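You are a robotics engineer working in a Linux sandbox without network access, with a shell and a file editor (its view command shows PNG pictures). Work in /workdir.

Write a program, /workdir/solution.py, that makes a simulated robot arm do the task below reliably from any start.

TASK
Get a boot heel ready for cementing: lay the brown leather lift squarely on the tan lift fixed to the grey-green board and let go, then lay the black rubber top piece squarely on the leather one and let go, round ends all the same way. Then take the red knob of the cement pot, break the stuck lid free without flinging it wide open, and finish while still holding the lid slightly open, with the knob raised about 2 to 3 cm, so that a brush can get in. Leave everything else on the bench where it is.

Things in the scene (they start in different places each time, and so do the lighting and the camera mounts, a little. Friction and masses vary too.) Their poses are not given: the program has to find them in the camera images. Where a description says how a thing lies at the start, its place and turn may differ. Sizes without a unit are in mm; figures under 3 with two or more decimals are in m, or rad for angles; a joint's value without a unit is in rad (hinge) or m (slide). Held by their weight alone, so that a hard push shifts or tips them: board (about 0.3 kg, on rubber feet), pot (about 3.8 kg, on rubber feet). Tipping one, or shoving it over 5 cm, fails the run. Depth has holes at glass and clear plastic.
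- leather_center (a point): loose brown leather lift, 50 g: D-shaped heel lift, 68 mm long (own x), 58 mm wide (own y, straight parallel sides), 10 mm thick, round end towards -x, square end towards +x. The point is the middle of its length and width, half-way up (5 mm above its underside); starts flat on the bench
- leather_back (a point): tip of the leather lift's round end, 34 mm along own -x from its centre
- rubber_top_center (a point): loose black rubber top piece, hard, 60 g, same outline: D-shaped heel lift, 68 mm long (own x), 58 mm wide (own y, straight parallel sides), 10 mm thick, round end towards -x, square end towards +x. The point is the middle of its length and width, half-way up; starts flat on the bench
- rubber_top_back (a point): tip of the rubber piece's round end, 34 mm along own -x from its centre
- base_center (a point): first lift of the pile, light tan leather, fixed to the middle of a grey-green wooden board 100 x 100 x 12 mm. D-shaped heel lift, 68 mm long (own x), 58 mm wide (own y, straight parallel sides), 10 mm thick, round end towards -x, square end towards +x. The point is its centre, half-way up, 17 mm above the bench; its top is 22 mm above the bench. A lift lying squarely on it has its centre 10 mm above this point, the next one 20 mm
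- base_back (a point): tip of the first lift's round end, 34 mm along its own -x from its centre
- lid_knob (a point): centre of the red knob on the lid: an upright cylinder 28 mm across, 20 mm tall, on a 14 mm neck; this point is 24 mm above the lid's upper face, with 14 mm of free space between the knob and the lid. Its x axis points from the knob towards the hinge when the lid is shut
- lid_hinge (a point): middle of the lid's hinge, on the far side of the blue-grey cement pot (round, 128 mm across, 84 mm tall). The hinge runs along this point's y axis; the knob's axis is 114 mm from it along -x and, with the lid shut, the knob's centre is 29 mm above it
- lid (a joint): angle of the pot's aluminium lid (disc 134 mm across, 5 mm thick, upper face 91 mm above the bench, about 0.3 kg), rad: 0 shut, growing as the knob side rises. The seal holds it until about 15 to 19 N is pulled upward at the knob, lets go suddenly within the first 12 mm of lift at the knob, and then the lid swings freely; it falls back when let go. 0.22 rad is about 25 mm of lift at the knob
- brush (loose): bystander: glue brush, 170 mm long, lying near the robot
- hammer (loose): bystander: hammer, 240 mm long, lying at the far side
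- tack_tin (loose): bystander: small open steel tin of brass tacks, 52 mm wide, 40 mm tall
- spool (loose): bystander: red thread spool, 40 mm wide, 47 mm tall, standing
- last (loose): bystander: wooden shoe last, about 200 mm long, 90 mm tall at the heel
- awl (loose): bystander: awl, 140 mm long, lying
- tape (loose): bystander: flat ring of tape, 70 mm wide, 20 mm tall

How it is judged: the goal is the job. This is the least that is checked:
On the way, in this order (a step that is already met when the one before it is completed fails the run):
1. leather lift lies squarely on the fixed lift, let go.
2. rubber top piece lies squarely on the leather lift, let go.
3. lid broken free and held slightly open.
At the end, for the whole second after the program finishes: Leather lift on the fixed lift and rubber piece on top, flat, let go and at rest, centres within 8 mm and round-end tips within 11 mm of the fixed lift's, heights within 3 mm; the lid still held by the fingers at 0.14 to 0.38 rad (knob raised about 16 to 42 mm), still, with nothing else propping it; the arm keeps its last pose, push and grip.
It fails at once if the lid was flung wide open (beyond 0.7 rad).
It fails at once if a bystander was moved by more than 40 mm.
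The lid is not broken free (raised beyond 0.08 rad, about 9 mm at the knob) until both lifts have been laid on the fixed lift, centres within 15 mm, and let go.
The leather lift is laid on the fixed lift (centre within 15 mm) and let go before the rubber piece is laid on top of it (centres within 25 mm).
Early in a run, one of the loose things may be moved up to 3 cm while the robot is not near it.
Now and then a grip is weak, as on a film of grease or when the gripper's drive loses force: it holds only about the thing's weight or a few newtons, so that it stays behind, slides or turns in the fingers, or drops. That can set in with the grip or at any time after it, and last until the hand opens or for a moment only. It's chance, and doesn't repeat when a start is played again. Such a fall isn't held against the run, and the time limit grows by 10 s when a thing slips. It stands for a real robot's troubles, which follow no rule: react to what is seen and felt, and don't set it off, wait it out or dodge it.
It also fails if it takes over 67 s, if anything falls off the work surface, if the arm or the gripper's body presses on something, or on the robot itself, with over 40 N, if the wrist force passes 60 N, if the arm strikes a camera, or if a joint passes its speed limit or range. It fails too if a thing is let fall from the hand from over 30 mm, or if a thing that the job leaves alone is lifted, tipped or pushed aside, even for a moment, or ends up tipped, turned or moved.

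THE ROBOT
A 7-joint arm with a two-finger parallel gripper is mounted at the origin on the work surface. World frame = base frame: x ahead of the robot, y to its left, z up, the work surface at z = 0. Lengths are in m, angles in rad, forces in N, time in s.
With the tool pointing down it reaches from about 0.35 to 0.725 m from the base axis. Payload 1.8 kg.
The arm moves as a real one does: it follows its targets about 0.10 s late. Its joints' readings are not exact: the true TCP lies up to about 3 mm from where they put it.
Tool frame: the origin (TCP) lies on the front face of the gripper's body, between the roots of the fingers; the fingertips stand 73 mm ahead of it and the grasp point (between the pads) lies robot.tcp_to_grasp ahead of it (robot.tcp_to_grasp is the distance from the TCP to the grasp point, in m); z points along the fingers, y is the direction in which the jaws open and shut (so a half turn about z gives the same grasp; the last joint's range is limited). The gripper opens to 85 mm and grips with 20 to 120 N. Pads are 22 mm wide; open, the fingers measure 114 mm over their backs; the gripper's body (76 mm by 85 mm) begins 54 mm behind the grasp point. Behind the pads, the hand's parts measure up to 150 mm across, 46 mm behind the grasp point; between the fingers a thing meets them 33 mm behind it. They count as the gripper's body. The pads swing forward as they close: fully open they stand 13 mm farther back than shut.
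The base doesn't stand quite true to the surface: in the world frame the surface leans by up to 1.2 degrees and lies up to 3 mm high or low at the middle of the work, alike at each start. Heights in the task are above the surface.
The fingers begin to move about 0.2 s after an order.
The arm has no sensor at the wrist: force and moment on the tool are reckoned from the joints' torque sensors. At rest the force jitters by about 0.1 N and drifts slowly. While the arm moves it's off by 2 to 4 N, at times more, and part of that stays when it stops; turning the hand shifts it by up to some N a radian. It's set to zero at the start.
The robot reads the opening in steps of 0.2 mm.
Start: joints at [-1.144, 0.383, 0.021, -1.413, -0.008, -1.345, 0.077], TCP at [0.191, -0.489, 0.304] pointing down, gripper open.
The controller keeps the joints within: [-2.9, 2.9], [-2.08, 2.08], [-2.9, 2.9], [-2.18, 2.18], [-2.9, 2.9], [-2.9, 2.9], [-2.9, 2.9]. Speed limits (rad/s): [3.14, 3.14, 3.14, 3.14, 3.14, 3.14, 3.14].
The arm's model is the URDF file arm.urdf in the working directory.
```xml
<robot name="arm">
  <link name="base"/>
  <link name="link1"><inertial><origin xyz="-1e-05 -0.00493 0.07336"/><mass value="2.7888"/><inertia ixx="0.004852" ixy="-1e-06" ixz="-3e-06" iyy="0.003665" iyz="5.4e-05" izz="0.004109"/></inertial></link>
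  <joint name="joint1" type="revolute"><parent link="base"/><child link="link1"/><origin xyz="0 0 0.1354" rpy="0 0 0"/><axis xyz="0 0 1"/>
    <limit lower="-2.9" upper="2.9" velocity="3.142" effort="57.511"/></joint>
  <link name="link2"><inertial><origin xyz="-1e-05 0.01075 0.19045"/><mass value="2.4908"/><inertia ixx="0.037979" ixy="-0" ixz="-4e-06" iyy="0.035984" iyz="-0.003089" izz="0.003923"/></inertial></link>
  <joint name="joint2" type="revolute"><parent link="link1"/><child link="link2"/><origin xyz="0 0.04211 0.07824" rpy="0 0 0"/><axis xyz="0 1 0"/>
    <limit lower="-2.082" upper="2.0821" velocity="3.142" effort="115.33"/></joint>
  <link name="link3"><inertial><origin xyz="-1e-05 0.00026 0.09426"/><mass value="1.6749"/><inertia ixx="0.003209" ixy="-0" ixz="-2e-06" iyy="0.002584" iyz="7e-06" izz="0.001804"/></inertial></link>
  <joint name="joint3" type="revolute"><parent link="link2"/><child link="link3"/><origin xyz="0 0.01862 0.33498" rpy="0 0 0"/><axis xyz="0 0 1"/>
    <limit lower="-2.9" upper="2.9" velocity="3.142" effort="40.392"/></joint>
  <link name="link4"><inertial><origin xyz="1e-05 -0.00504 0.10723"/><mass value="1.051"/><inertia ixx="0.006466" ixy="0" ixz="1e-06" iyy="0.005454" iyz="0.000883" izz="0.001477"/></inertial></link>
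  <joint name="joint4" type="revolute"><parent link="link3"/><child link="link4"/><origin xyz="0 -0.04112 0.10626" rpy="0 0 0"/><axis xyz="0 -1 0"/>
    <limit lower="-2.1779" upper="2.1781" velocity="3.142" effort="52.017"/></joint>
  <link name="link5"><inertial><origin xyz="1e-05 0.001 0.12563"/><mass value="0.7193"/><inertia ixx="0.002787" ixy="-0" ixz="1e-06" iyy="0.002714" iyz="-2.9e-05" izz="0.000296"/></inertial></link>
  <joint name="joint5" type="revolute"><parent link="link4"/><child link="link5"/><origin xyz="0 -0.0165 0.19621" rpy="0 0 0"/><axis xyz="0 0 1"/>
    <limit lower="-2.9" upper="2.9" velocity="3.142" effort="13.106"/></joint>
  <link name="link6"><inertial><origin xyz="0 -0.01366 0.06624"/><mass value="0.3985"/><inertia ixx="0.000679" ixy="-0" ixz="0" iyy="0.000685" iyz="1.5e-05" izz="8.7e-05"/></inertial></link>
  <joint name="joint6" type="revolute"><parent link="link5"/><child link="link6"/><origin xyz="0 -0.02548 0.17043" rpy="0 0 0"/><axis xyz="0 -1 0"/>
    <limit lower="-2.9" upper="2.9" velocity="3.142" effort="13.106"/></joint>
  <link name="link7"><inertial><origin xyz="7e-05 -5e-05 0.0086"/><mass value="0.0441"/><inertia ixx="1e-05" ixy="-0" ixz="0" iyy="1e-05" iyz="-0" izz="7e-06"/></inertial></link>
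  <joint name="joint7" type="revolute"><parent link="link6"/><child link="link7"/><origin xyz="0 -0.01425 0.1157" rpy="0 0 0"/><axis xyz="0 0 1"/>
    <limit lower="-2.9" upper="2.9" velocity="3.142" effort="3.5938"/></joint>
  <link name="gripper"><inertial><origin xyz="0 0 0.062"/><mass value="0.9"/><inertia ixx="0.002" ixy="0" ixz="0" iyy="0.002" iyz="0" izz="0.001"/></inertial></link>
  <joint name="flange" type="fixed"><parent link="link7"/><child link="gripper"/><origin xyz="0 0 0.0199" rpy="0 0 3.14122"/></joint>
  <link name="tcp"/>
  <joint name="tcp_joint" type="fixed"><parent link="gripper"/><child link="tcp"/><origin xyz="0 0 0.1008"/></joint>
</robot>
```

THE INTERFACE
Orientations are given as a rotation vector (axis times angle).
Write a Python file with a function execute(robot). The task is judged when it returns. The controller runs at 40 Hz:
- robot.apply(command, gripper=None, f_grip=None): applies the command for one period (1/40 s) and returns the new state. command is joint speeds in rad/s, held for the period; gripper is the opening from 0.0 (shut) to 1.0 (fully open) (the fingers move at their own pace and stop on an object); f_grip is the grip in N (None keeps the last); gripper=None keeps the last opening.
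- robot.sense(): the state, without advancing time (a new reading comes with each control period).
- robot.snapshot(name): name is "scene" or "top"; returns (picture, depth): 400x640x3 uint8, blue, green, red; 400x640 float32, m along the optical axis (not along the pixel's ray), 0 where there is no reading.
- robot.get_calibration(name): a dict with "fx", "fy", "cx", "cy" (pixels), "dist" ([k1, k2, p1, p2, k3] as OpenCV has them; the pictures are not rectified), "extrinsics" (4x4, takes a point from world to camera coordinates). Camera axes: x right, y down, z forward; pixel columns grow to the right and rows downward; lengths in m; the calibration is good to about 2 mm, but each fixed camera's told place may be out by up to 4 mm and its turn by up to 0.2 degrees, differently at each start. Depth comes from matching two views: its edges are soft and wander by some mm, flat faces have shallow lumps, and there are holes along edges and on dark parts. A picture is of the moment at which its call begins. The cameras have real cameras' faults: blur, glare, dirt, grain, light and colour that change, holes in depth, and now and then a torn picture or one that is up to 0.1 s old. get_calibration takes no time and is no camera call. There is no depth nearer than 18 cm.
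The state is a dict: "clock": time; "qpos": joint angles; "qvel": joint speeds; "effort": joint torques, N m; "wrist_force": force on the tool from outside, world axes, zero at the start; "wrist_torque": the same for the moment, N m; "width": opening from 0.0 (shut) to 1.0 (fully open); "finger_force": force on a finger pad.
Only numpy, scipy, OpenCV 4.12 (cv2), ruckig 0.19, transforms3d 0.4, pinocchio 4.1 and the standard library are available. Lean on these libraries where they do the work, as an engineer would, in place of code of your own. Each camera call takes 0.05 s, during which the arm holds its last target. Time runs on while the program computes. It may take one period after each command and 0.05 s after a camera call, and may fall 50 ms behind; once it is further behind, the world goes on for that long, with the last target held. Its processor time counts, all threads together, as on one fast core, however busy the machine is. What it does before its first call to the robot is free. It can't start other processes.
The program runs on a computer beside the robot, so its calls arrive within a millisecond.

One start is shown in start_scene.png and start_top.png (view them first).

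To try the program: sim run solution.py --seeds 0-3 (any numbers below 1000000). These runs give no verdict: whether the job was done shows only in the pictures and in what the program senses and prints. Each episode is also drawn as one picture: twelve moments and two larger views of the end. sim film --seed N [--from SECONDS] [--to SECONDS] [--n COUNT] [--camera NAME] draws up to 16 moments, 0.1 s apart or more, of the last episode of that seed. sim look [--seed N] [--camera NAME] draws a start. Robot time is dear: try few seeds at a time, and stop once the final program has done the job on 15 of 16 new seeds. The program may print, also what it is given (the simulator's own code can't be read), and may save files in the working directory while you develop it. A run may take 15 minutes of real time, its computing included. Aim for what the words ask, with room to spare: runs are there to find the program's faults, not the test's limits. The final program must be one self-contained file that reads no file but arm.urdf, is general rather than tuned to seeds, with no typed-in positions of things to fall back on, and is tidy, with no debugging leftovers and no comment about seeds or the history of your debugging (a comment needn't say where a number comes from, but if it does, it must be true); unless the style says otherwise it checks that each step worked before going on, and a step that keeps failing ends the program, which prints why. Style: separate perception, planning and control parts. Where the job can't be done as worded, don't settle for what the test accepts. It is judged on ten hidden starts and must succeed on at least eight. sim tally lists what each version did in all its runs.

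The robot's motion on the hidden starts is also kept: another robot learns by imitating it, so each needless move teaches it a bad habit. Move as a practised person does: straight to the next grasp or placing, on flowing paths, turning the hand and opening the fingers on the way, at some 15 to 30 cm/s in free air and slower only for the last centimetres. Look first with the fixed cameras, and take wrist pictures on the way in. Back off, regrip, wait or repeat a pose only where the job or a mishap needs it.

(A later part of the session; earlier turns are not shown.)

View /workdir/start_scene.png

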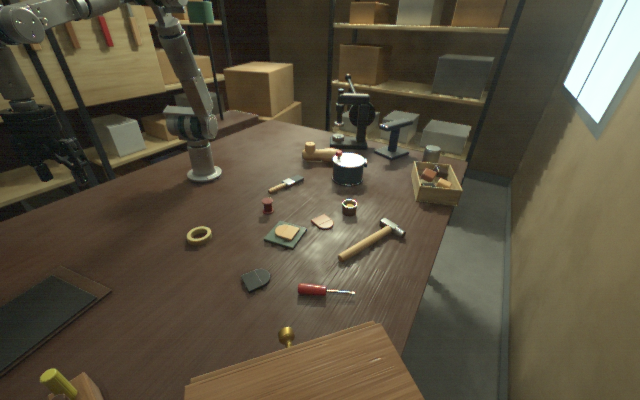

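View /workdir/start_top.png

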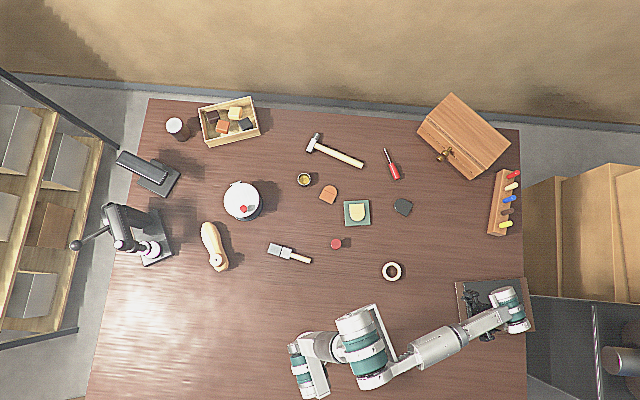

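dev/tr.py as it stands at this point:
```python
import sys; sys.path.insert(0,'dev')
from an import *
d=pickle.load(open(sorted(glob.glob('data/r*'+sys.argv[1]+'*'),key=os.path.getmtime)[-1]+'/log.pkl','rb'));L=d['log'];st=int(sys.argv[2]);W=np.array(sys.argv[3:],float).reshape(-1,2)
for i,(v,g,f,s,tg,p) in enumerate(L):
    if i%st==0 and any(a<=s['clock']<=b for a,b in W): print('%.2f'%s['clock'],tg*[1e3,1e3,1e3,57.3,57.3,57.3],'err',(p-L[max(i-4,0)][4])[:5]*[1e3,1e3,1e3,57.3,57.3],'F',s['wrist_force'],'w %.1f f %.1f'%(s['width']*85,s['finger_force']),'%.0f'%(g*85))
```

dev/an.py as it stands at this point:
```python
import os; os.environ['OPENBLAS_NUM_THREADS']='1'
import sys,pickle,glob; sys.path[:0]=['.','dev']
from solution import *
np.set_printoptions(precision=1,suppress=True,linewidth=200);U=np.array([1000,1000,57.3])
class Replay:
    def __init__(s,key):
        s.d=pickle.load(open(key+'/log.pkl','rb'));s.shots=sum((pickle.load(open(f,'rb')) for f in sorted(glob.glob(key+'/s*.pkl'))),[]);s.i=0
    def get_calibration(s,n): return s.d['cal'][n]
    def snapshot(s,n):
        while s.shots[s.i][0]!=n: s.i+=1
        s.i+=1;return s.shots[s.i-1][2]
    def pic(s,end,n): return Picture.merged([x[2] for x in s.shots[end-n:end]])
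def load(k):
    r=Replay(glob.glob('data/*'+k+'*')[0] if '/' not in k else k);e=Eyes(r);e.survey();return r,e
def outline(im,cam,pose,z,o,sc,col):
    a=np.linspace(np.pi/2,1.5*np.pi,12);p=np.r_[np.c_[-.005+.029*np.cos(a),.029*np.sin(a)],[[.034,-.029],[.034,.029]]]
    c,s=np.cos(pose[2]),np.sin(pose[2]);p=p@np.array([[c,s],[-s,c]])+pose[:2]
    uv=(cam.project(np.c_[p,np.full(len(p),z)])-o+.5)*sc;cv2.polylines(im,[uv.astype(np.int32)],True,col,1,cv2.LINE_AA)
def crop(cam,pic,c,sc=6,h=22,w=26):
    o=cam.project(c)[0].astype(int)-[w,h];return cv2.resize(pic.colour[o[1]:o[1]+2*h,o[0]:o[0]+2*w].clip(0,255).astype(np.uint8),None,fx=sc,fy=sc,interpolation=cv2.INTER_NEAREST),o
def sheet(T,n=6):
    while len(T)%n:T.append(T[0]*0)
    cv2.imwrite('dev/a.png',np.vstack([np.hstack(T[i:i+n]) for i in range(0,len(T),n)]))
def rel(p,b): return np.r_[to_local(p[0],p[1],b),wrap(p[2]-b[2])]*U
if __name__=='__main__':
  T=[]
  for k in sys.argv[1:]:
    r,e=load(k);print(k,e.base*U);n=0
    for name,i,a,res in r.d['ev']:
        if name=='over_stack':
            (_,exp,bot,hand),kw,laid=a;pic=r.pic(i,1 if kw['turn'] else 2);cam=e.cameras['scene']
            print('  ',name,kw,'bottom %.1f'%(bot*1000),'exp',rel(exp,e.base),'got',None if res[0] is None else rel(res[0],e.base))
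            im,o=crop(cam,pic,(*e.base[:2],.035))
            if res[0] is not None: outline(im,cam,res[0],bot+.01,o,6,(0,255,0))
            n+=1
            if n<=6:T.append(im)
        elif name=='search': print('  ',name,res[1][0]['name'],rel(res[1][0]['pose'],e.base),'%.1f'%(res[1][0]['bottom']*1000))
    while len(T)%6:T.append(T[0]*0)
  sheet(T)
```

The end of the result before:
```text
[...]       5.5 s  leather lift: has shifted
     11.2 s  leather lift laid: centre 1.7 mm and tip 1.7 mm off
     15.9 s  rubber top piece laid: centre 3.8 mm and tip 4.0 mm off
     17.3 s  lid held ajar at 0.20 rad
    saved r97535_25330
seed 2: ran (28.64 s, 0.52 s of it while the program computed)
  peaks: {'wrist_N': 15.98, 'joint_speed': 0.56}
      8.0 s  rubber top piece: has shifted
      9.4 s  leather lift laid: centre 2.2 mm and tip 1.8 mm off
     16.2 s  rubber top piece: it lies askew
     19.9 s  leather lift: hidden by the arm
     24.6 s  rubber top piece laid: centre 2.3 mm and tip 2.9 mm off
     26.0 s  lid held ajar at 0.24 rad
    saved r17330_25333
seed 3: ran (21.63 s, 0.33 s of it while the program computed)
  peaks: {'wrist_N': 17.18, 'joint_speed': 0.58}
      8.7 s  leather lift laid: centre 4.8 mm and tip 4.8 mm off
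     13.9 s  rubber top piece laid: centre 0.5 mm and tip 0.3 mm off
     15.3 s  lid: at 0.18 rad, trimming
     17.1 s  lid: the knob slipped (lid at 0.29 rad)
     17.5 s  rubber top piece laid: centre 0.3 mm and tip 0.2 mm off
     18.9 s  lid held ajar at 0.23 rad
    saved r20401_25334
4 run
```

```bash
cd /workdir; python3 - <<'E'
s=open('dev/an.py').read()
s=s[:s.index("if __name__")]+'''def latest(n): return sorted(glob.glob('data/r*'),key=os.path.getmtime)[-n:]
if __name__=='__main__':
  T=[]
  for k in (latest(int(sys.argv[1])) if len(sys.argv[1])<3 else sys.argv[1:]):
    r,e=load(k);print(k,'base',e.base*U,'L',e.pieces[0].pose*U,'R',e.pieces[1].pose*U)
    for name,i,a,res in r.d['ev']:
        t='%5.1f'%r.shots[i-1][1]['clock']
        if name=='wrist': print('  ',t,name,a['hand'][:4]*[1e3,1e3,1e3,57.3],None if res is None else res*1000)
        if name=='on_stack':
            p=a[0][0];print('  ',t,name,p['name'],None if res[0] is None else rel(res[0],e.base))
            n=3;im,o=crop(e.cameras['top'],r.pic(i,n),(*e.base[:2],.03),7,18,18)
            if res[0] is not None: outline(im,e.cameras['top'],res[0],p['bottom']+.01,o,7,(0,255,0))
            cv2.putText(im,k[5:11]+t,(2,12),0,.45,(255,255,255));T.append(im)
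        elif name=='search': print('  ',t,name,res[1][0]['name'],rel(res[1][0]['pose'],e.base),'%.1f'%(res[1][0]['bottom']*1000))
        elif name=='follow': print('  ',t,name,a[0][1],res[0],rel(res[1][0]['pose'],a[0][0]['pose']))
        elif name=='lid_angle': print('  ',t,name,res[0],'pitch %.2f'%a[0][0][4])
  sheet(T,7)
'''
open('dev/an.py','w').write(s)
E
python3 dev/an.py 4; python3 dev/tr.py 30907 2 9.2 16.6; sim film --seed 0 --from 9.8 --to 18 --n 16
```

View /workdir/dev/a.png

```text
data/r20401_25334 base [669.  -42.9   3.5] L [ 518.9 -293.6  224.8] R [474.6  79.4 117.8]
     3.7 wrist [ 514.6 -295.1   -4.3 -134.8] [-1.7 -1. ]
     8.7 wrist [472.7  83.8  -1.7 117.9] [1.  0.3]
     8.7 on_stack leather lift [ 4.8 -0.5 -1.3]
    13.9 on_stack rubber top piece [-0.3 -0.4 -0.7]
    15.2 lid_angle 0.17533007264137268 pitch 0.23
    15.9 lid_angle 0.29323696345090866 pitch 0.28
    17.5 on_stack rubber top piece [-0.2  0.2  0.5]
    18.8 lid_angle None pitch 0.22
data/r97535_25330 base [697.   -8.4  18.2] L [ 568.7 -130.1   -0.7] R [522.1  85.3 291.5]
     4.3 wrist [ 574.1 -130.2   -4.3   -1. ] [-2.   1.3]
     5.6 follow scene True [-6.1  5.5  1.9]
     6.9 wrist [ 567.4 -124.6   -2.3    1.1] [0. 0.]
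    11.2 wrist [524.2  80.   -1.7 -68.6] [ 1.5 -1.7]
    11.2 on_stack leather lift [-1.7 -0.1 -0. ]
    15.9 on_stack rubber top piece [ 0.5  3.8 -0.2]
    17.2 lid_angle 0.19574052840471268 pitch 0.22
data/r17330_25333 base [489.  -27.2 343.2] L [ 558.  -162.2    8.4] R [ 354.8 -244.9  155.2]
     4.4 wrist [ 563.1 -160.4   -4.3    8.2] [-0.5  0.3]
     4.4 follow top True [  1.9 -22.3   8.2]
     8.1 follow scene True [ 0.5 -7.  -7. ]
     9.4 wrist [ 358.9 -215.8   -2.1  -23.6] [0.8 0.5]
     9.4 on_stack leather lift [0.6 2.1 0.7]
    14.8 on_stack rubber top piece [  2.4   1.5 -11.4]
    16.6 search rubber top piece [   6.9   -3.  -156.6] 32.0
    19.8 wrist [490.3 -31.6  30.    6.6] [ 0.5 -1.5]
    19.8 on_stack leather lift None
    24.6 on_stack rubber top piece [-0.4 -2.3 -8.8]
    25.9 lid_angle 0.2383945696055889 pitch -0.22
data/r30907_25329 base [ 590.3 -220.4  340.6] L [563.9 -91.2 115.1] R [430.9  11.1 236. ]
     4.6 wrist [562.  -87.3  -4.2 114.8] [ 1.5 -1.5]
     9.6 wrist [ 428.5    6.8   -1.8 -124. ] [0.5 0.5]
     9.6 on_stack leather lift [ 1.3  1.6 -0.2]
    11.5 follow scene False [-0.  0.  0.]
    13.4 search rubber top piece [-203.6  147.3  -33.5] 0.0
    15.5 wrist [457.3 -13.3   1.2 -52.1] [-2.5 -2.2]
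    15.5 on_stack leather lift [ 1.2  1.6 -0.3]
    18.5 search rubber top piece [-205.8  137.6 -113. ] 0.0
    20.6 wrist [ 439.1  -25.    -2.  -132.3] [2.5 3. ]
    20.6 on_stack leather lift [ 1.2  1.7 -0.5]
    25.6 on_stack rubber top piece [-3.9  1.3  2.3]
    26.9 lid_angle 0.20570341497659683 pitch 0.23
9.21 [ 428.1    6.9    0.1 -124.     0.     0. ] err [ 2.  -0.1  7.5  0.   0.2] F [ 2.1 -1.6 -1.3] w 80.0 f 0.0 80
9.26 [ 428.1    6.9   -1.7 -124.     0.     0. ] err [ 1.7 -1.4  6.6 -0.1  0.1] F [ 2.2 -2.2  0.6] w 80.0 f 0.0 80
9.31 [ 428.1    6.9   -2.3 -124.     0.     0. ] err [ 1.7 -2.3  5.4  0.1 -0. ] F [ 2.5 -1.9 -1.2] w 80.0 f 0.0 80
9.36 [ 428.1    6.9   -2.3 -124.     0.     0. ] err [ 1.8 -0.6  3.9 -0.1  0.2] F [ 4.9 -0.6 -2. ] w 80.0 f 0.0 80
9.41 [ 428.1    6.9   -2.3 -124.     0.     0. ] err [ 1.7 -0.8  2.8  0.1  0.1] F [ 2.2 -1.3 -1.6] w 80.0 f 0.0 0
9.46 [ 428.1    6.9   -2.3 -124.     0.     0. ] err [ 1.5 -0.7  1.9  0.1  0.1] F [ 2.1 -2.3 -1.1] w 80.0 f 0.0 0
9.51 [ 428.1    6.9   -2.3 -124.     0.     0. ] err [ 1.2 -0.9  1.4  0.   0.1] F [ 3.5 -2.6 -2.2] w 80.0 f 0.0 0
9.71 [ 428.6    7.4   -2.3 -124.     0.     0. ] err [0.8 0.3 0.4 0.1 0. ] F [ 2.1 -3.6 -0.9] w 60.4 f 0.0 0
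9.76 [ 428.6    7.4   -2.3 -124.     0.     0. ] err [ 0.4  0.4  0.4 -0.1 -0. ] F [ 4.5 -3.1  4.3] w 56.1 f 41.8 0
9.81 [ 428.6    7.4   -2.1 -124.     0.     0. ] err [ 1.1 -0.1  0.7  0.1 -0. ] F [ 3.  -3.8  4.8] w 56.1 f 41.4 0
9.86 [ 428.6    7.4   -1.1 -124.     0.     0. ] err [ 1.1 -0.1  0.7  0.1  0. ] F [ 3.1 -2.6  6.9] w 56.1 f 41.6 0
9.91 [ 428.6    7.4    1.7 -124.     0.     0. ] err [ 1.1 -0.1  0.6  0.1  0. ] F [ 3.3 -3.   8.9] w 56.1 f 41.9 0
9.96 [ 428.6    7.4    7.  -124.     0.     0. ] err [ 1.1 -0.1 -0.4  0.1  0. ] F [ 4.9 -4.2 -0.2] w 56.1 f 42.5 0
10.01 [ 428.6    7.4   15.1 -124.     0.     0. ] err [-0.3 -0.1 -2.6 -0.1 -0. ] F [ 1.2 -1.7 -5. ] w 56.1 f 42.5 0
10.06 [ 428.6    7.4   25.1 -124.     0.     0. ] err [-4.5 -0.5 -4.8 -0.1 -0.4] F [ 3.5 -0.6 -3. ] w 56.1 f 42.5 0
10.11 [ 428.6    7.4   36.1 -124.     0.     0. ] err [-5.9 -0.3 -6.4 -0.2 -0.5] F [ 1.6 -0.9 -1.6] w 56.1 f 42.5 0
10.16 [ 428.6    7.4   47.3 -124.     0.     0. ] err [-5.  -0.6 -7.4 -0.1 -0.5] F [ 2.4 -2.1 -2.9] w 56.1 f 42.5 0
10.21 [ 428.9    7.1   57.8 -123.9    0.     0. ] err [-3.9 -0.6 -8.1 -0.1 -0.4] F [ 1.7 -2.2 -3.2] w 56.1 f 42.5 0
10.26 [ 429.9    5.6   66.7 -123.2    0.     0. ] err [-2.8 -0.2 -8.5 -0.1 -0.2] F [ 2. -3. -2.] w 56.1 f 42.5 0
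10.31 [ 432.3    2.4   73.2 -121.7    0.     0. ] err [-2.5 -0.  -8.4  0.  -0.2] F [ 2.1 -2.2 -0.7] w 56.1 f 42.3 0
10.36 [ 436.3   -3.2   76.8 -119.2    0.     0. ] err [-2.9  1.2 -7.9  0.1 -0.2] F [ 2.2 -2.9  0.1] w 57.3 f 10.7 0
10.41 [ 442.   -11.1   78.4 -115.6    0.     0. ] err [-4.4  4.1 -6.9  0.3 -0.3] F [ 1.7  2.1 -1. ] w 57.5 f 5.0 0
10.46 [ 449.   -20.9   78.8 -111.1    0.     0. ] err [-5.4  7.6 -6.  -0.3  0. ] F [ 2.4  1.  -3.2] w 57.3 f 0.0 0
10.51 [ 456.9  -31.8   78.8 -106.1    0.     0. ] err [-5.4  6.6 -3.5 -0.5 -0.1] F [ 1.1 -0.5  0.7] w 49.8 f 0.0 0
10.56 [ 463.5  -41.    78.8 -101.9    0.     0. ] err [-5.3  7.6 -1.9 -0.9 -0.1] F [ 2.3  0.9 -0.9] w 42.2 f 0.0 80
10.61 [468.1 -47.4  78.8 -99.    0.    0. ] err [-6.2 10.  -1.5 -1.5  0.1] F [ 3.1 -0.  -0.6] w 34.3 f 0.0 80
10.66 [470.7 -50.9  78.8 -97.4   0.    0. ] err [-5.5  8.4 -1.3 -1.2 -0. ] F [ 5.1 -0.7 -2.2] w 26.5 f 0.0 80
10.71 [471.2 -51.6  78.8 -97.1   0.    0. ] err [-3.8  4.7 -1.2 -1.4  0. ] F [ 0.5 -2.7  0.6] w 18.4 f 0.0 80
10.76 [470.9 -51.2  79.3 -97.2   0.    0. ] err [-3.9 -0.4 -0.9 -1.2 -0.3] F [-0.6 -0.9 -0.3] w 24.3 f 0.0 80
10.81 [469.9 -49.8  80.8 -97.9   0.    0. ] err [-3.9 -4.5 -0.7 -0.5 -0.6] F [ 1.6 -1.5 -0.1] w 31.8 f 0.0 80
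10.86 [467.5 -46.6  82.8 -99.4   0.    0. ] err [-3.1 -3.1 -1.  -0.4 -0.2] F [ 0.8 -0.1  0.2] w 39.2 f 0.0 80
10.91 [ 463.5  -41.2   84.4 -101.9    0.     0. ] err [-2.5 -1.5 -2.5  0.3 -0.2] F [ 2.5 -0.2 -3. ] w 46.5 f 0.0 80
10.96 [ 458.3  -34.1   85.  -105.1    0.     0. ] err [ 0.4  1.7 -3.2  0.3  0.3] F [ 4.1 -0.1 -2.2] w 53.9 f 0.0 80
11.01 [ 452.3  -25.9   85.  -108.9    0.     0. ] err [ 2.7 -1.7 -2.3  1.1 -0.1] F [ 3.1 -2.3 -1.5] w 61.2 f 0.0 80
11.06 [ 446.1  -17.5   85.  -112.8    0.     0. ] err [ 2.8 -3.8 -1.8  1.3 -0.1] F [ 2.2 -2.2  0.1] w 68.4 f 0.0 80
11.11 [ 440.2   -9.5   84.4 -116.5    0.     0. ] err [ 3.2 -4.6 -1.4  1.6 -0.1] F [ 1.7 -3.1 -1.8] w 75.1 f 0.0 80
11.16 [ 435.1   -2.6   82.3 -119.6    0.     0. ] err [ 4.  -3.1 -1.3  2.   0. ] F [ 2.1  0.3 -3.4] w 79.8 f 0.0 80
11.26 [ 431.5    2.3   78.3 -121.9    0.     0. ] err [-2.3  7.8 -2.5 -1.3  0.1] F [-0.7  0.4 -0.8] w 80.0 f 0.0 80
11.31 [ 429.9    4.6   73.7 -122.9    0.     0. ] err [-1.6  6.6 -2.4 -0.1  0.2] F [ 3.  -0.8 -0.9] w 80.0 f 0.0 80
11.36 [ 429.1    5.5   70.2 -123.4    0.     0. ] err [ 1.2  1.1 -0.1  1.  -0.2] F [ 2.2 -2.6 -0.9] w 80.0 f 0.0 80
11.41 [ 428.9    5.9   68.5 -123.5    0.     0. ] err [1.7 1.8 1.4 0.5 0.3] F [ 3.1 -0.8 -1.8] w 80.0 f 0.0 80
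11.72 [ 428.9    5.9   68.6 -123.5    0.     0. ] err [-0.   2.2 -1.3 -0.1  0.1] F [ 4.  -1.2 -0.5] w 80.0 f 0.0 80
11.77 [ 428.9    5.9   69.7 -123.5    0.     0. ] err [0.1 1.3 0.3 0.  0.1] F [ 3.  -1.6 -0.8] w 80.0 f 0.0 80
11.82 [ 428.9    5.9   72.4 -123.5    0.     0. ] err [ 0.1  0.7  0.1 -0.   0.1] F [ 3.8 -1.  -1.4] w 80.0 f 0.0 80
11.87 [ 429.     6.3   77.8 -123.5    0.     0. ] err [-0.  -0.2 -0.8 -0.  -0. ] F [ 3.3 -1.7 -2.8] w 80.0 f 0.0 80
11.92 [ 429.2    8.1   85.9 -123.5    0.     0. ] err [-0.8  0.1 -3.1 -0.1 -0. ] F [ 4.7 -0.6 -2.8] w 80.0 f 0.0 80
11.97 [ 429.7   12.1   95.9 -123.5    0.     0. ] err [-3.5 -0.2 -5.  -0.1 -0.3] F [ 0.6 -2.5 -3. ] w 80.0 f 0.0 80
12.02 [ 430.6   18.9  107.  -123.5    0.     0. ] err [-4.8 -1.8 -6.2 -0.1 -0.5] F [ 1.7 -5.3 -3.6] w 80.0 f 0.0 80
12.07 [ 431.9   28.5  118.2 -123.5    0.     0. ] err [-4.3 -3.5 -7.1 -0.2 -0.6] F [ 3.8 -3.3 -2.6] w 80.0 f 0.0 80
12.12 [ 433.5   40.5  128.8 -123.5    0.     0. ] err [-4.2 -5.6 -7.8 -0.4 -0.6] F [ 3.2 -2.8 -2.5] w 80.0 f 0.0 80
12.17 [ 435.2   53.8  137.7 -123.5    0.     0. ] err [-3.9 -9.  -8.  -0.6 -0.6] F [ 0.9 -3.2 -3.8] w 80.0 f 0.0 80
12.22 [ 437.1   67.7  144.3 -123.5    0.     0. ] err [ -3.5 -12.7  -7.7  -0.6  -0.8] F [ 1.7 -4.1 -0.6] w 80.0 f 0.0 80
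12.27 [ 438.9   81.5  148.  -123.5    0.     0. ] err [ -2.9 -12.8  -7.3  -0.7  -0.6] F [ 0.5 -1.7 -2.3] w 80.0 f 0.0 80
12.32 [ 440.7   95.4  149.6 -123.5    0.     0. ] err [ -2.8 -11.6  -6.6  -0.5  -0.5] F [ 3.2 -2.3 -0.8] w 80.0 f 0.0 80
12.37 [ 442.5  109.3  150.  -123.5    0.     0. ] err [-2.3 -8.8 -4.9 -0.1 -0.3] F [ 2.2 -1.5  0.3] w 80.0 f 0.0 80
12.42 [ 444.4  123.2  150.  -123.5    0.     0. ] err [-1.6 -6.  -2.8  0.1 -0. ] F [ 2.  -1.5 -0.6] w 80.0 f 0.0 80
12.47 [ 446.2  137.1  150.  -123.5    0.     0. ] err [-2.  -4.3 -1.8  0.2  0.2] F [ 3.4 -2.  -0.6] w 80.0 f 0.0 80
12.52 [ 448.   150.9  150.  -123.5    0.     0. ] err [-2.5 -6.9 -1.1  0.4 -0.2] F [ 1.9 -2.4 -2.2] w 80.0 f 0.0 80
12.57 [ 449.8  164.6  150.  -123.5    0.     0. ] err [-3.  -7.3 -1.   0.1 -0.2] F [ 3.  -1.7 -0.9] w 80.0 f 0.0 80
12.62 [ 451.5  177.5  150.  -123.5    0.     0. ] err [-2.7 -8.7 -1.1  0.  -0.3] F [ 1.3 -3.  -0.9] w 80.0 f 0.0 80
12.67 [ 453.   188.5  150.  -123.5    0.     0. ] err [-2.3 -9.4 -1.  -0.1 -0.3] F [ 2.5 -2.8 -2.4] w 80.0 f 0.0 80
12.72 [ 454.1  196.9  150.  -123.5    0.     0. ] err [-2.2 -8.5 -1.1 -0.1 -0.2] F [ 2.4 -1.5 -2. ] w 80.0 f 0.0 80
12.77 [ 454.8  202.4  150.  -123.5    0.     0. ] err [-1.7 -6.3 -1.2  0.   0. ] F [ 4.8 -0.6 -2. ] w 80.0 f 0.0 80
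12.82 [ 455.2  205.2  150.  -123.5    0.     0. ] err [-2.7 -2.7 -1.2  0.2  0.1] F [ 1.6  0.3 -0.8] w 80.0 f 0.0 80
12.87 [ 455.3  206.3  150.  -123.5    0.     0. ] err [-3.5 -0.8 -1.5  0.2  0.1] F [ 2.2 -2.4 -0.8] w 80.0 f 0.0 80
12.92 [ 455.4  206.5  150.  -123.5    0.     0. ] err [-1.8 -1.8 -1.   0.2 -0. ] F [ 2.  -4.1 -0.8] w 80.0 f 0.0 80
12.97 [ 455.4  206.5  150.  -123.5    0.     0. ] err [-1.1 -1.4 -0.7  0.2 -0.1] F [ 2.8 -3.1 -0.2] w 80.0 f 0.0 80
13.02 [ 455.4  206.5  150.  -123.5    0.     0. ] err [-1.5  0.1 -0.8  0.1 -0. ] F [ 3.4 -2.6 -1.4] w 80.0 f 0.0 80
13.62 [ 455.4  206.5  150.  -123.5    0.     0. ] err [-1.  -0.2 -0.6  0.1 -0. ] F [ 1.2 -2.  -1.1] w 80.0 f 0.0 80
13.67 [ 455.4  206.   150.  -123.4    0.     0. ] err [ 0.1 -0.8 -0.3 -0.1 -0. ] F [ 1.5 -2.4 -1.4] w 80.0 f 0.0 80
13.72 [ 455.3  204.2  150.  -122.8    0.     0. ] err [ 0.1 -0.6 -0.3 -0.  -0. ] F [ 1.7 -2.5 -1.6] w 80.0 f 0.0 80
13.77 [ 455.2  200.2  149.9 -121.6    0.     0. ] err [ 0.1 -0.2 -0.3  0.  -0. ] F [ 2.8 -2.  -2.2] w 80.0 f 0.0 80
13.82 [ 455.1  193.4  149.9 -119.4    0.     0. ] err [ 0.2  1.4 -0.3  0.1 -0. ] F [ 2.7 -1.7 -0.9] w 80.0 f 0.0 80
13.87 [ 454.9  183.6  149.8 -116.3    0.     0. ] err [ 0.1  4.7 -0.4  0.2 -0. ] F [1.1 2.2 0.1] w 80.0 f 0.0 80
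13.92 [ 454.6  171.6  149.7 -112.5    0.     0. ] err [-1.7  9.8 -1.  -0.2  0.3] F [ 0.7 -1.  -2.5] w 80.0 f 0.0 80
13.97 [ 454.3  158.1  149.6 -108.3    0.     0. ] err [-0.7 10.1 -1.  -0.3  0.1] F [ 2.   0.6 -0.1] w 80.0 f 0.0 80
14.02 [ 454.   144.2  149.4 -103.9    0.     0. ] err [ 0.3  9.8 -0.8 -0.7 -0. ] F [ 2.5 -0.1 -2.7] w 80.0 f 0.0 80
14.07 [453.6 130.2 149.3 -99.5   0.    0. ] err [ 0.2 11.4 -0.8 -1.1  0.1] F [ 1.6 -0.5 -1.2] w 80.0 f 0.0 80
14.12 [453.3 116.2 149.2 -95.1   0.    0. ] err [ 0.2 12.3 -0.8 -1.4  0.1] F [ 2.1  0.6 -1.3] w 80.0 f 0.0 80
14.17 [453.  102.2 149.1 -90.7   0.    0. ] err [ 0.8 11.5 -0.6 -1.4  0. ] F [ 2.1 -0.3  1.1] w 80.0 f 0.0 80
14.22 [452.7  88.2 148.9 -86.3   0.    0. ] err [ 1.2 11.1 -0.5 -1.3  0. ] F [ 0.4  0.6 -0.6] w 80.0 f 0.0 80
14.27 [452.4  74.2 148.8 -81.9   0.    0. ] err [ 1.3 10.8 -0.5 -1.3  0.1] F [ 0.2 -0.1 -1.9] w 80.0 f 0.0 80
14.32 [452.1  60.2 148.7 -77.5   0.    0. ] err [ 1.7 10.2 -0.4 -1.2  0. ] F [ 0.9  0.5 -0.3] w 80.0 f 0.0 80
14.37 [451.8  46.2 148.5 -73.1   0.    0. ] err [ 1.8  9.8 -0.4 -1.   0.1] F [ 0.   1.2 -1. ] w 80.0 f 0.0 80
14.42 [451.4  32.2 147.6 -68.7   0.    0. ] err [ 2.   9.3 -0.4 -1.1  0.1] F [-0.3  1.7 -0.8] w 80.0 f 0.0 80
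14.47 [451.1  18.7 145.1 -64.4   0.    0. ] err [ 2.2  8.8 -0.4 -1.2  0.1] F [0.6 1.3 0.3] w 80.0 f 0.0 80
14.52 [450.9   6.4 140.2 -60.6   0.    0. ] err [ 2.5  8.3 -0.2 -1.1 -0. ] F [-0.4  1.5 -0.8] w 80.0 f 0.0 80
14.57 [450.6  -3.6 132.4 -57.4   0.    0. ] err [ 2.7  8.4  0.3 -1.2 -0. ] F [-0.6  0.4 -0.3] w 80.0 f 0.0 80
14.62 [450.5 -10.9 121.8 -55.1   0.    0. ] err [ 2.9  7.8  1.9 -1.2 -0.1] F [-1.8  0.8  0.2] w 80.0 f 0.0 80
14.67 [450.4 -15.1 109.2 -53.8   0.    0. ] err [ 2.7  5.9  4.3 -1.  -0.2] F [-0.8  2.8  1.6] w 80.0 f 0.0 80
14.72 [450.3 -17.1  95.5 -53.2   0.    0. ] err [ 2.3  3.3  5.8 -1.1 -0.2] F [-1.7  1.4  0.7] w 80.0 f 0.0 80
14.77 [450.3 -17.7  81.5 -53.    0.    0. ] err [ 1.7 -1.3  7.3 -0.8 -0.4] F [-1.2  0.5  2. ] w 80.0 f 0.0 80
14.82 [450.3 -17.8  67.5 -53.    0.    0. ] err [ 1.4 -3.   8.1 -0.4 -0.4] F [-1.7 -0.2 -1.3] w 80.0 f 0.0 80
14.87 [450.3 -17.8  53.5 -53.    0.    0. ] err [ 1.1 -1.3  8.1 -0.1 -0.1] F [-2.  -1.3 -0.3] w 80.0 f 0.0 80
14.92 [450.3 -17.8  39.7 -53.    0.    0. ] err [ 1.9  1.   8.   0.6 -0.1] F [-1.   1.4 -1.9] w 80.0 f 0.0 80
14.97 [450.3 -17.8  26.8 -53.    0.    0. ] err [ 3.   4.   7.8  0.7 -0. ] F [-2.4 -0.6  0.3] w 80.0 f 0.0 80
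15.02 [450.3 -17.8  15.7 -53.    0.    0. ] err [ 3.6  5.   7.9  0.9 -0. ] F [-0.7  1.5 -1.4] w 80.0 f 0.0 80
15.07 [450.3 -17.8   7.2 -53.    0.    0. ] err [ 2.8  3.2  7.6  0.9 -0.2] F [-1.8  0.4 -0.5] w 80.0 f 0.0 80
15.12 [450.3 -17.8   1.8 -53.    0.    0. ] err [2.4 3.1 7.  0.5 0. ] F [-2.5  2.1 -1.6] w 80.0 f 0.0 80
15.17 [450.3 -17.8  -1.1 -53.    0.    0. ] err [ 2.   1.2  5.9  0.6 -0. ] F [-3.  -0.9 -1. ] w 80.0 f 0.0 80
15.22 [450.3 -17.8  -2.1 -53.    0.    0. ] err [ 1.8  0.9  4.7  0.6 -0. ] F [-1.6  0.8 -1.4] w 80.0 f 0.0 80
15.27 [450.3 -17.8  -2.3 -53.    0.    0. ] err [1.6 2.2 3.2 0.5 0.1] F [-2.2  0.2 -1.2] w 80.0 f 0.0 80
15.32 [450.3 -17.8  -2.3 -53.    0.    0. ] err [ 1.6  1.9  2.1  0.6 -0. ] F [-1.1  0.4 -0.7] w 80.0 f 0.0 0
15.37 [450.3 -17.8  -2.3 -53.    0.    0. ] err [ 1.4  1.6  1.3  0.5 -0. ] F [-1.7  0.2 -1.7] w 80.0 f 0.0 0
15.42 [450.3 -17.8  -2.3 -53.    0.    0. ] err [ 1.2  1.1  0.9  0.4 -0. ] F [-2.7  0.5 -1.2] w 80.0 f 0.1 0
15.62 [447.8 -20.   -2.3 -53.    0.    0. ] err [ 4.5  2.2  3.5  0.9 -0.5] F [ 1.6  7.  29.7] w 64.1 f 20.4 0
15.67 [447.8 -20.   -2.3 -53.    0.    0. ] err [ 4.8  1.9  5.2  0.7 -0.4] F [-7.4  2.9 32.7] w 56.9 f 22.7 0
15.72 [447.8 -20.   -1.8 -53.    0.    0. ] err [ 6.2  2.5  7.2  0.5 -0.5] F [-9.8  5.1 40.6] w 49.6 f 23.1 0
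15.77 [447.8 -20.   -0.5 -53.    0.    0. ] err [ 5.  -0.1  8.6  0.7 -0.8] F [-11.7   4.4  41.3] w 42.0 f 40.5 80
15.82 [447.8 -20.    1.2 -53.    0.    0. ] err [ 4.9 -1.6  8.9  0.5 -0.7] F [-3.3  5.7 37.2] w 38.4 f 21.1 80
15.87 [447.8 -20.    2.4 -53.    0.    0. ] err [ 9.   1.   8.7 -0.  -0.9] F [-3.9  5.6 39. ] w 30.6 f 20.1 80
15.92 [447.8 -20.    2.7 -53.    0.    0. ] err [ 8.7  0.8  7.9  0.5 -1. ] F [-5.3  6.  36.4] w 22.7 f 19.2 80
15.97 [448.2 -19.7   3.2 -53.    0.    0. ] err [ 8.3  0.1  6.9 -0.7 -0.7] F [ 0.6  6.3 32.4] w 28.6 f 16.8 80
16.02 [449.1 -18.9   5.  -53.    0.    0. ] err [11.   2.5  6.2  0.3 -1.1] F [ 5.6  3.9 13.5] w 35.9 f 6.6 80
16.12 [449.6 -18.4   6.7 -53.    0.    0. ] err [ 7.9  3.1  4.3  0.4 -0.7] F [-1.8  2.1  3.5] w 50.6 f 1.4 80
16.17 [449.6 -18.4   7.1 -53.    0.    0. ] err [ 2.9  2.6  1.3  0.5 -0.2] F [-0.5  1.6 -2.8] w 58.0 f 0.0 80
16.22 [449.6 -18.4   8.9 -53.    0.    0. ] err [ 0.   1.2 -0.1  0.5 -0. ] F [-2.   0.3  0.3] w 65.3 f 0.0 80
16.27 [449.6 -18.4  12.4 -53.    0.    0. ] err [-1.   0.6 -0.9  0.3  0.1] F [-1.3  1.8 -0.1] w 72.2 f 0.0 80
16.32 [449.6 -18.4  16.8 -53.    0.    0. ] err [-1.5 -0.4 -2.3  0.2  0.1] F [-2.9  0.6 -0.5] w 78.6 f 0.0 80
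16.37 [449.6 -18.4  21.2 -53.    0.    0. ] err [-2.3 -1.5 -4.   0.2  0.1] F [-3.2  0.  -1.9] w 80.0 f 0.0 80
16.42 [449.6 -18.4  24.8 -53.    0.    0. ] err [-3.7 -0.2 -4.9 -0.1  0.4] F [-2.3  1.7 -3.5] w 80.0 f 0.0 80
16.47 [449.6 -18.4  26.9 -53.    0.    0. ] err [-4.4 -0.7 -4.8  0.1  0.3] F [-0.5  0.3 -1.2] w 80.0 f 0.0 80
16.52 [449.6 -18.4  27.5 -53.    0.    0. ] err [-3.2 -0.4 -4.1  0.   0.3] F [-1.4 -0.1 -1.8] w 80.0 f 0.0 80
16.57 [449.6 -18.4  27.5 -53.    0.    0. ] err [-1.9 -0.9 -3.   0.1  0.1] F [-1.3  1.8 -1.5] w 80.0 f 0.0 80
picture: /workdir/pics/part_0_0.png
```

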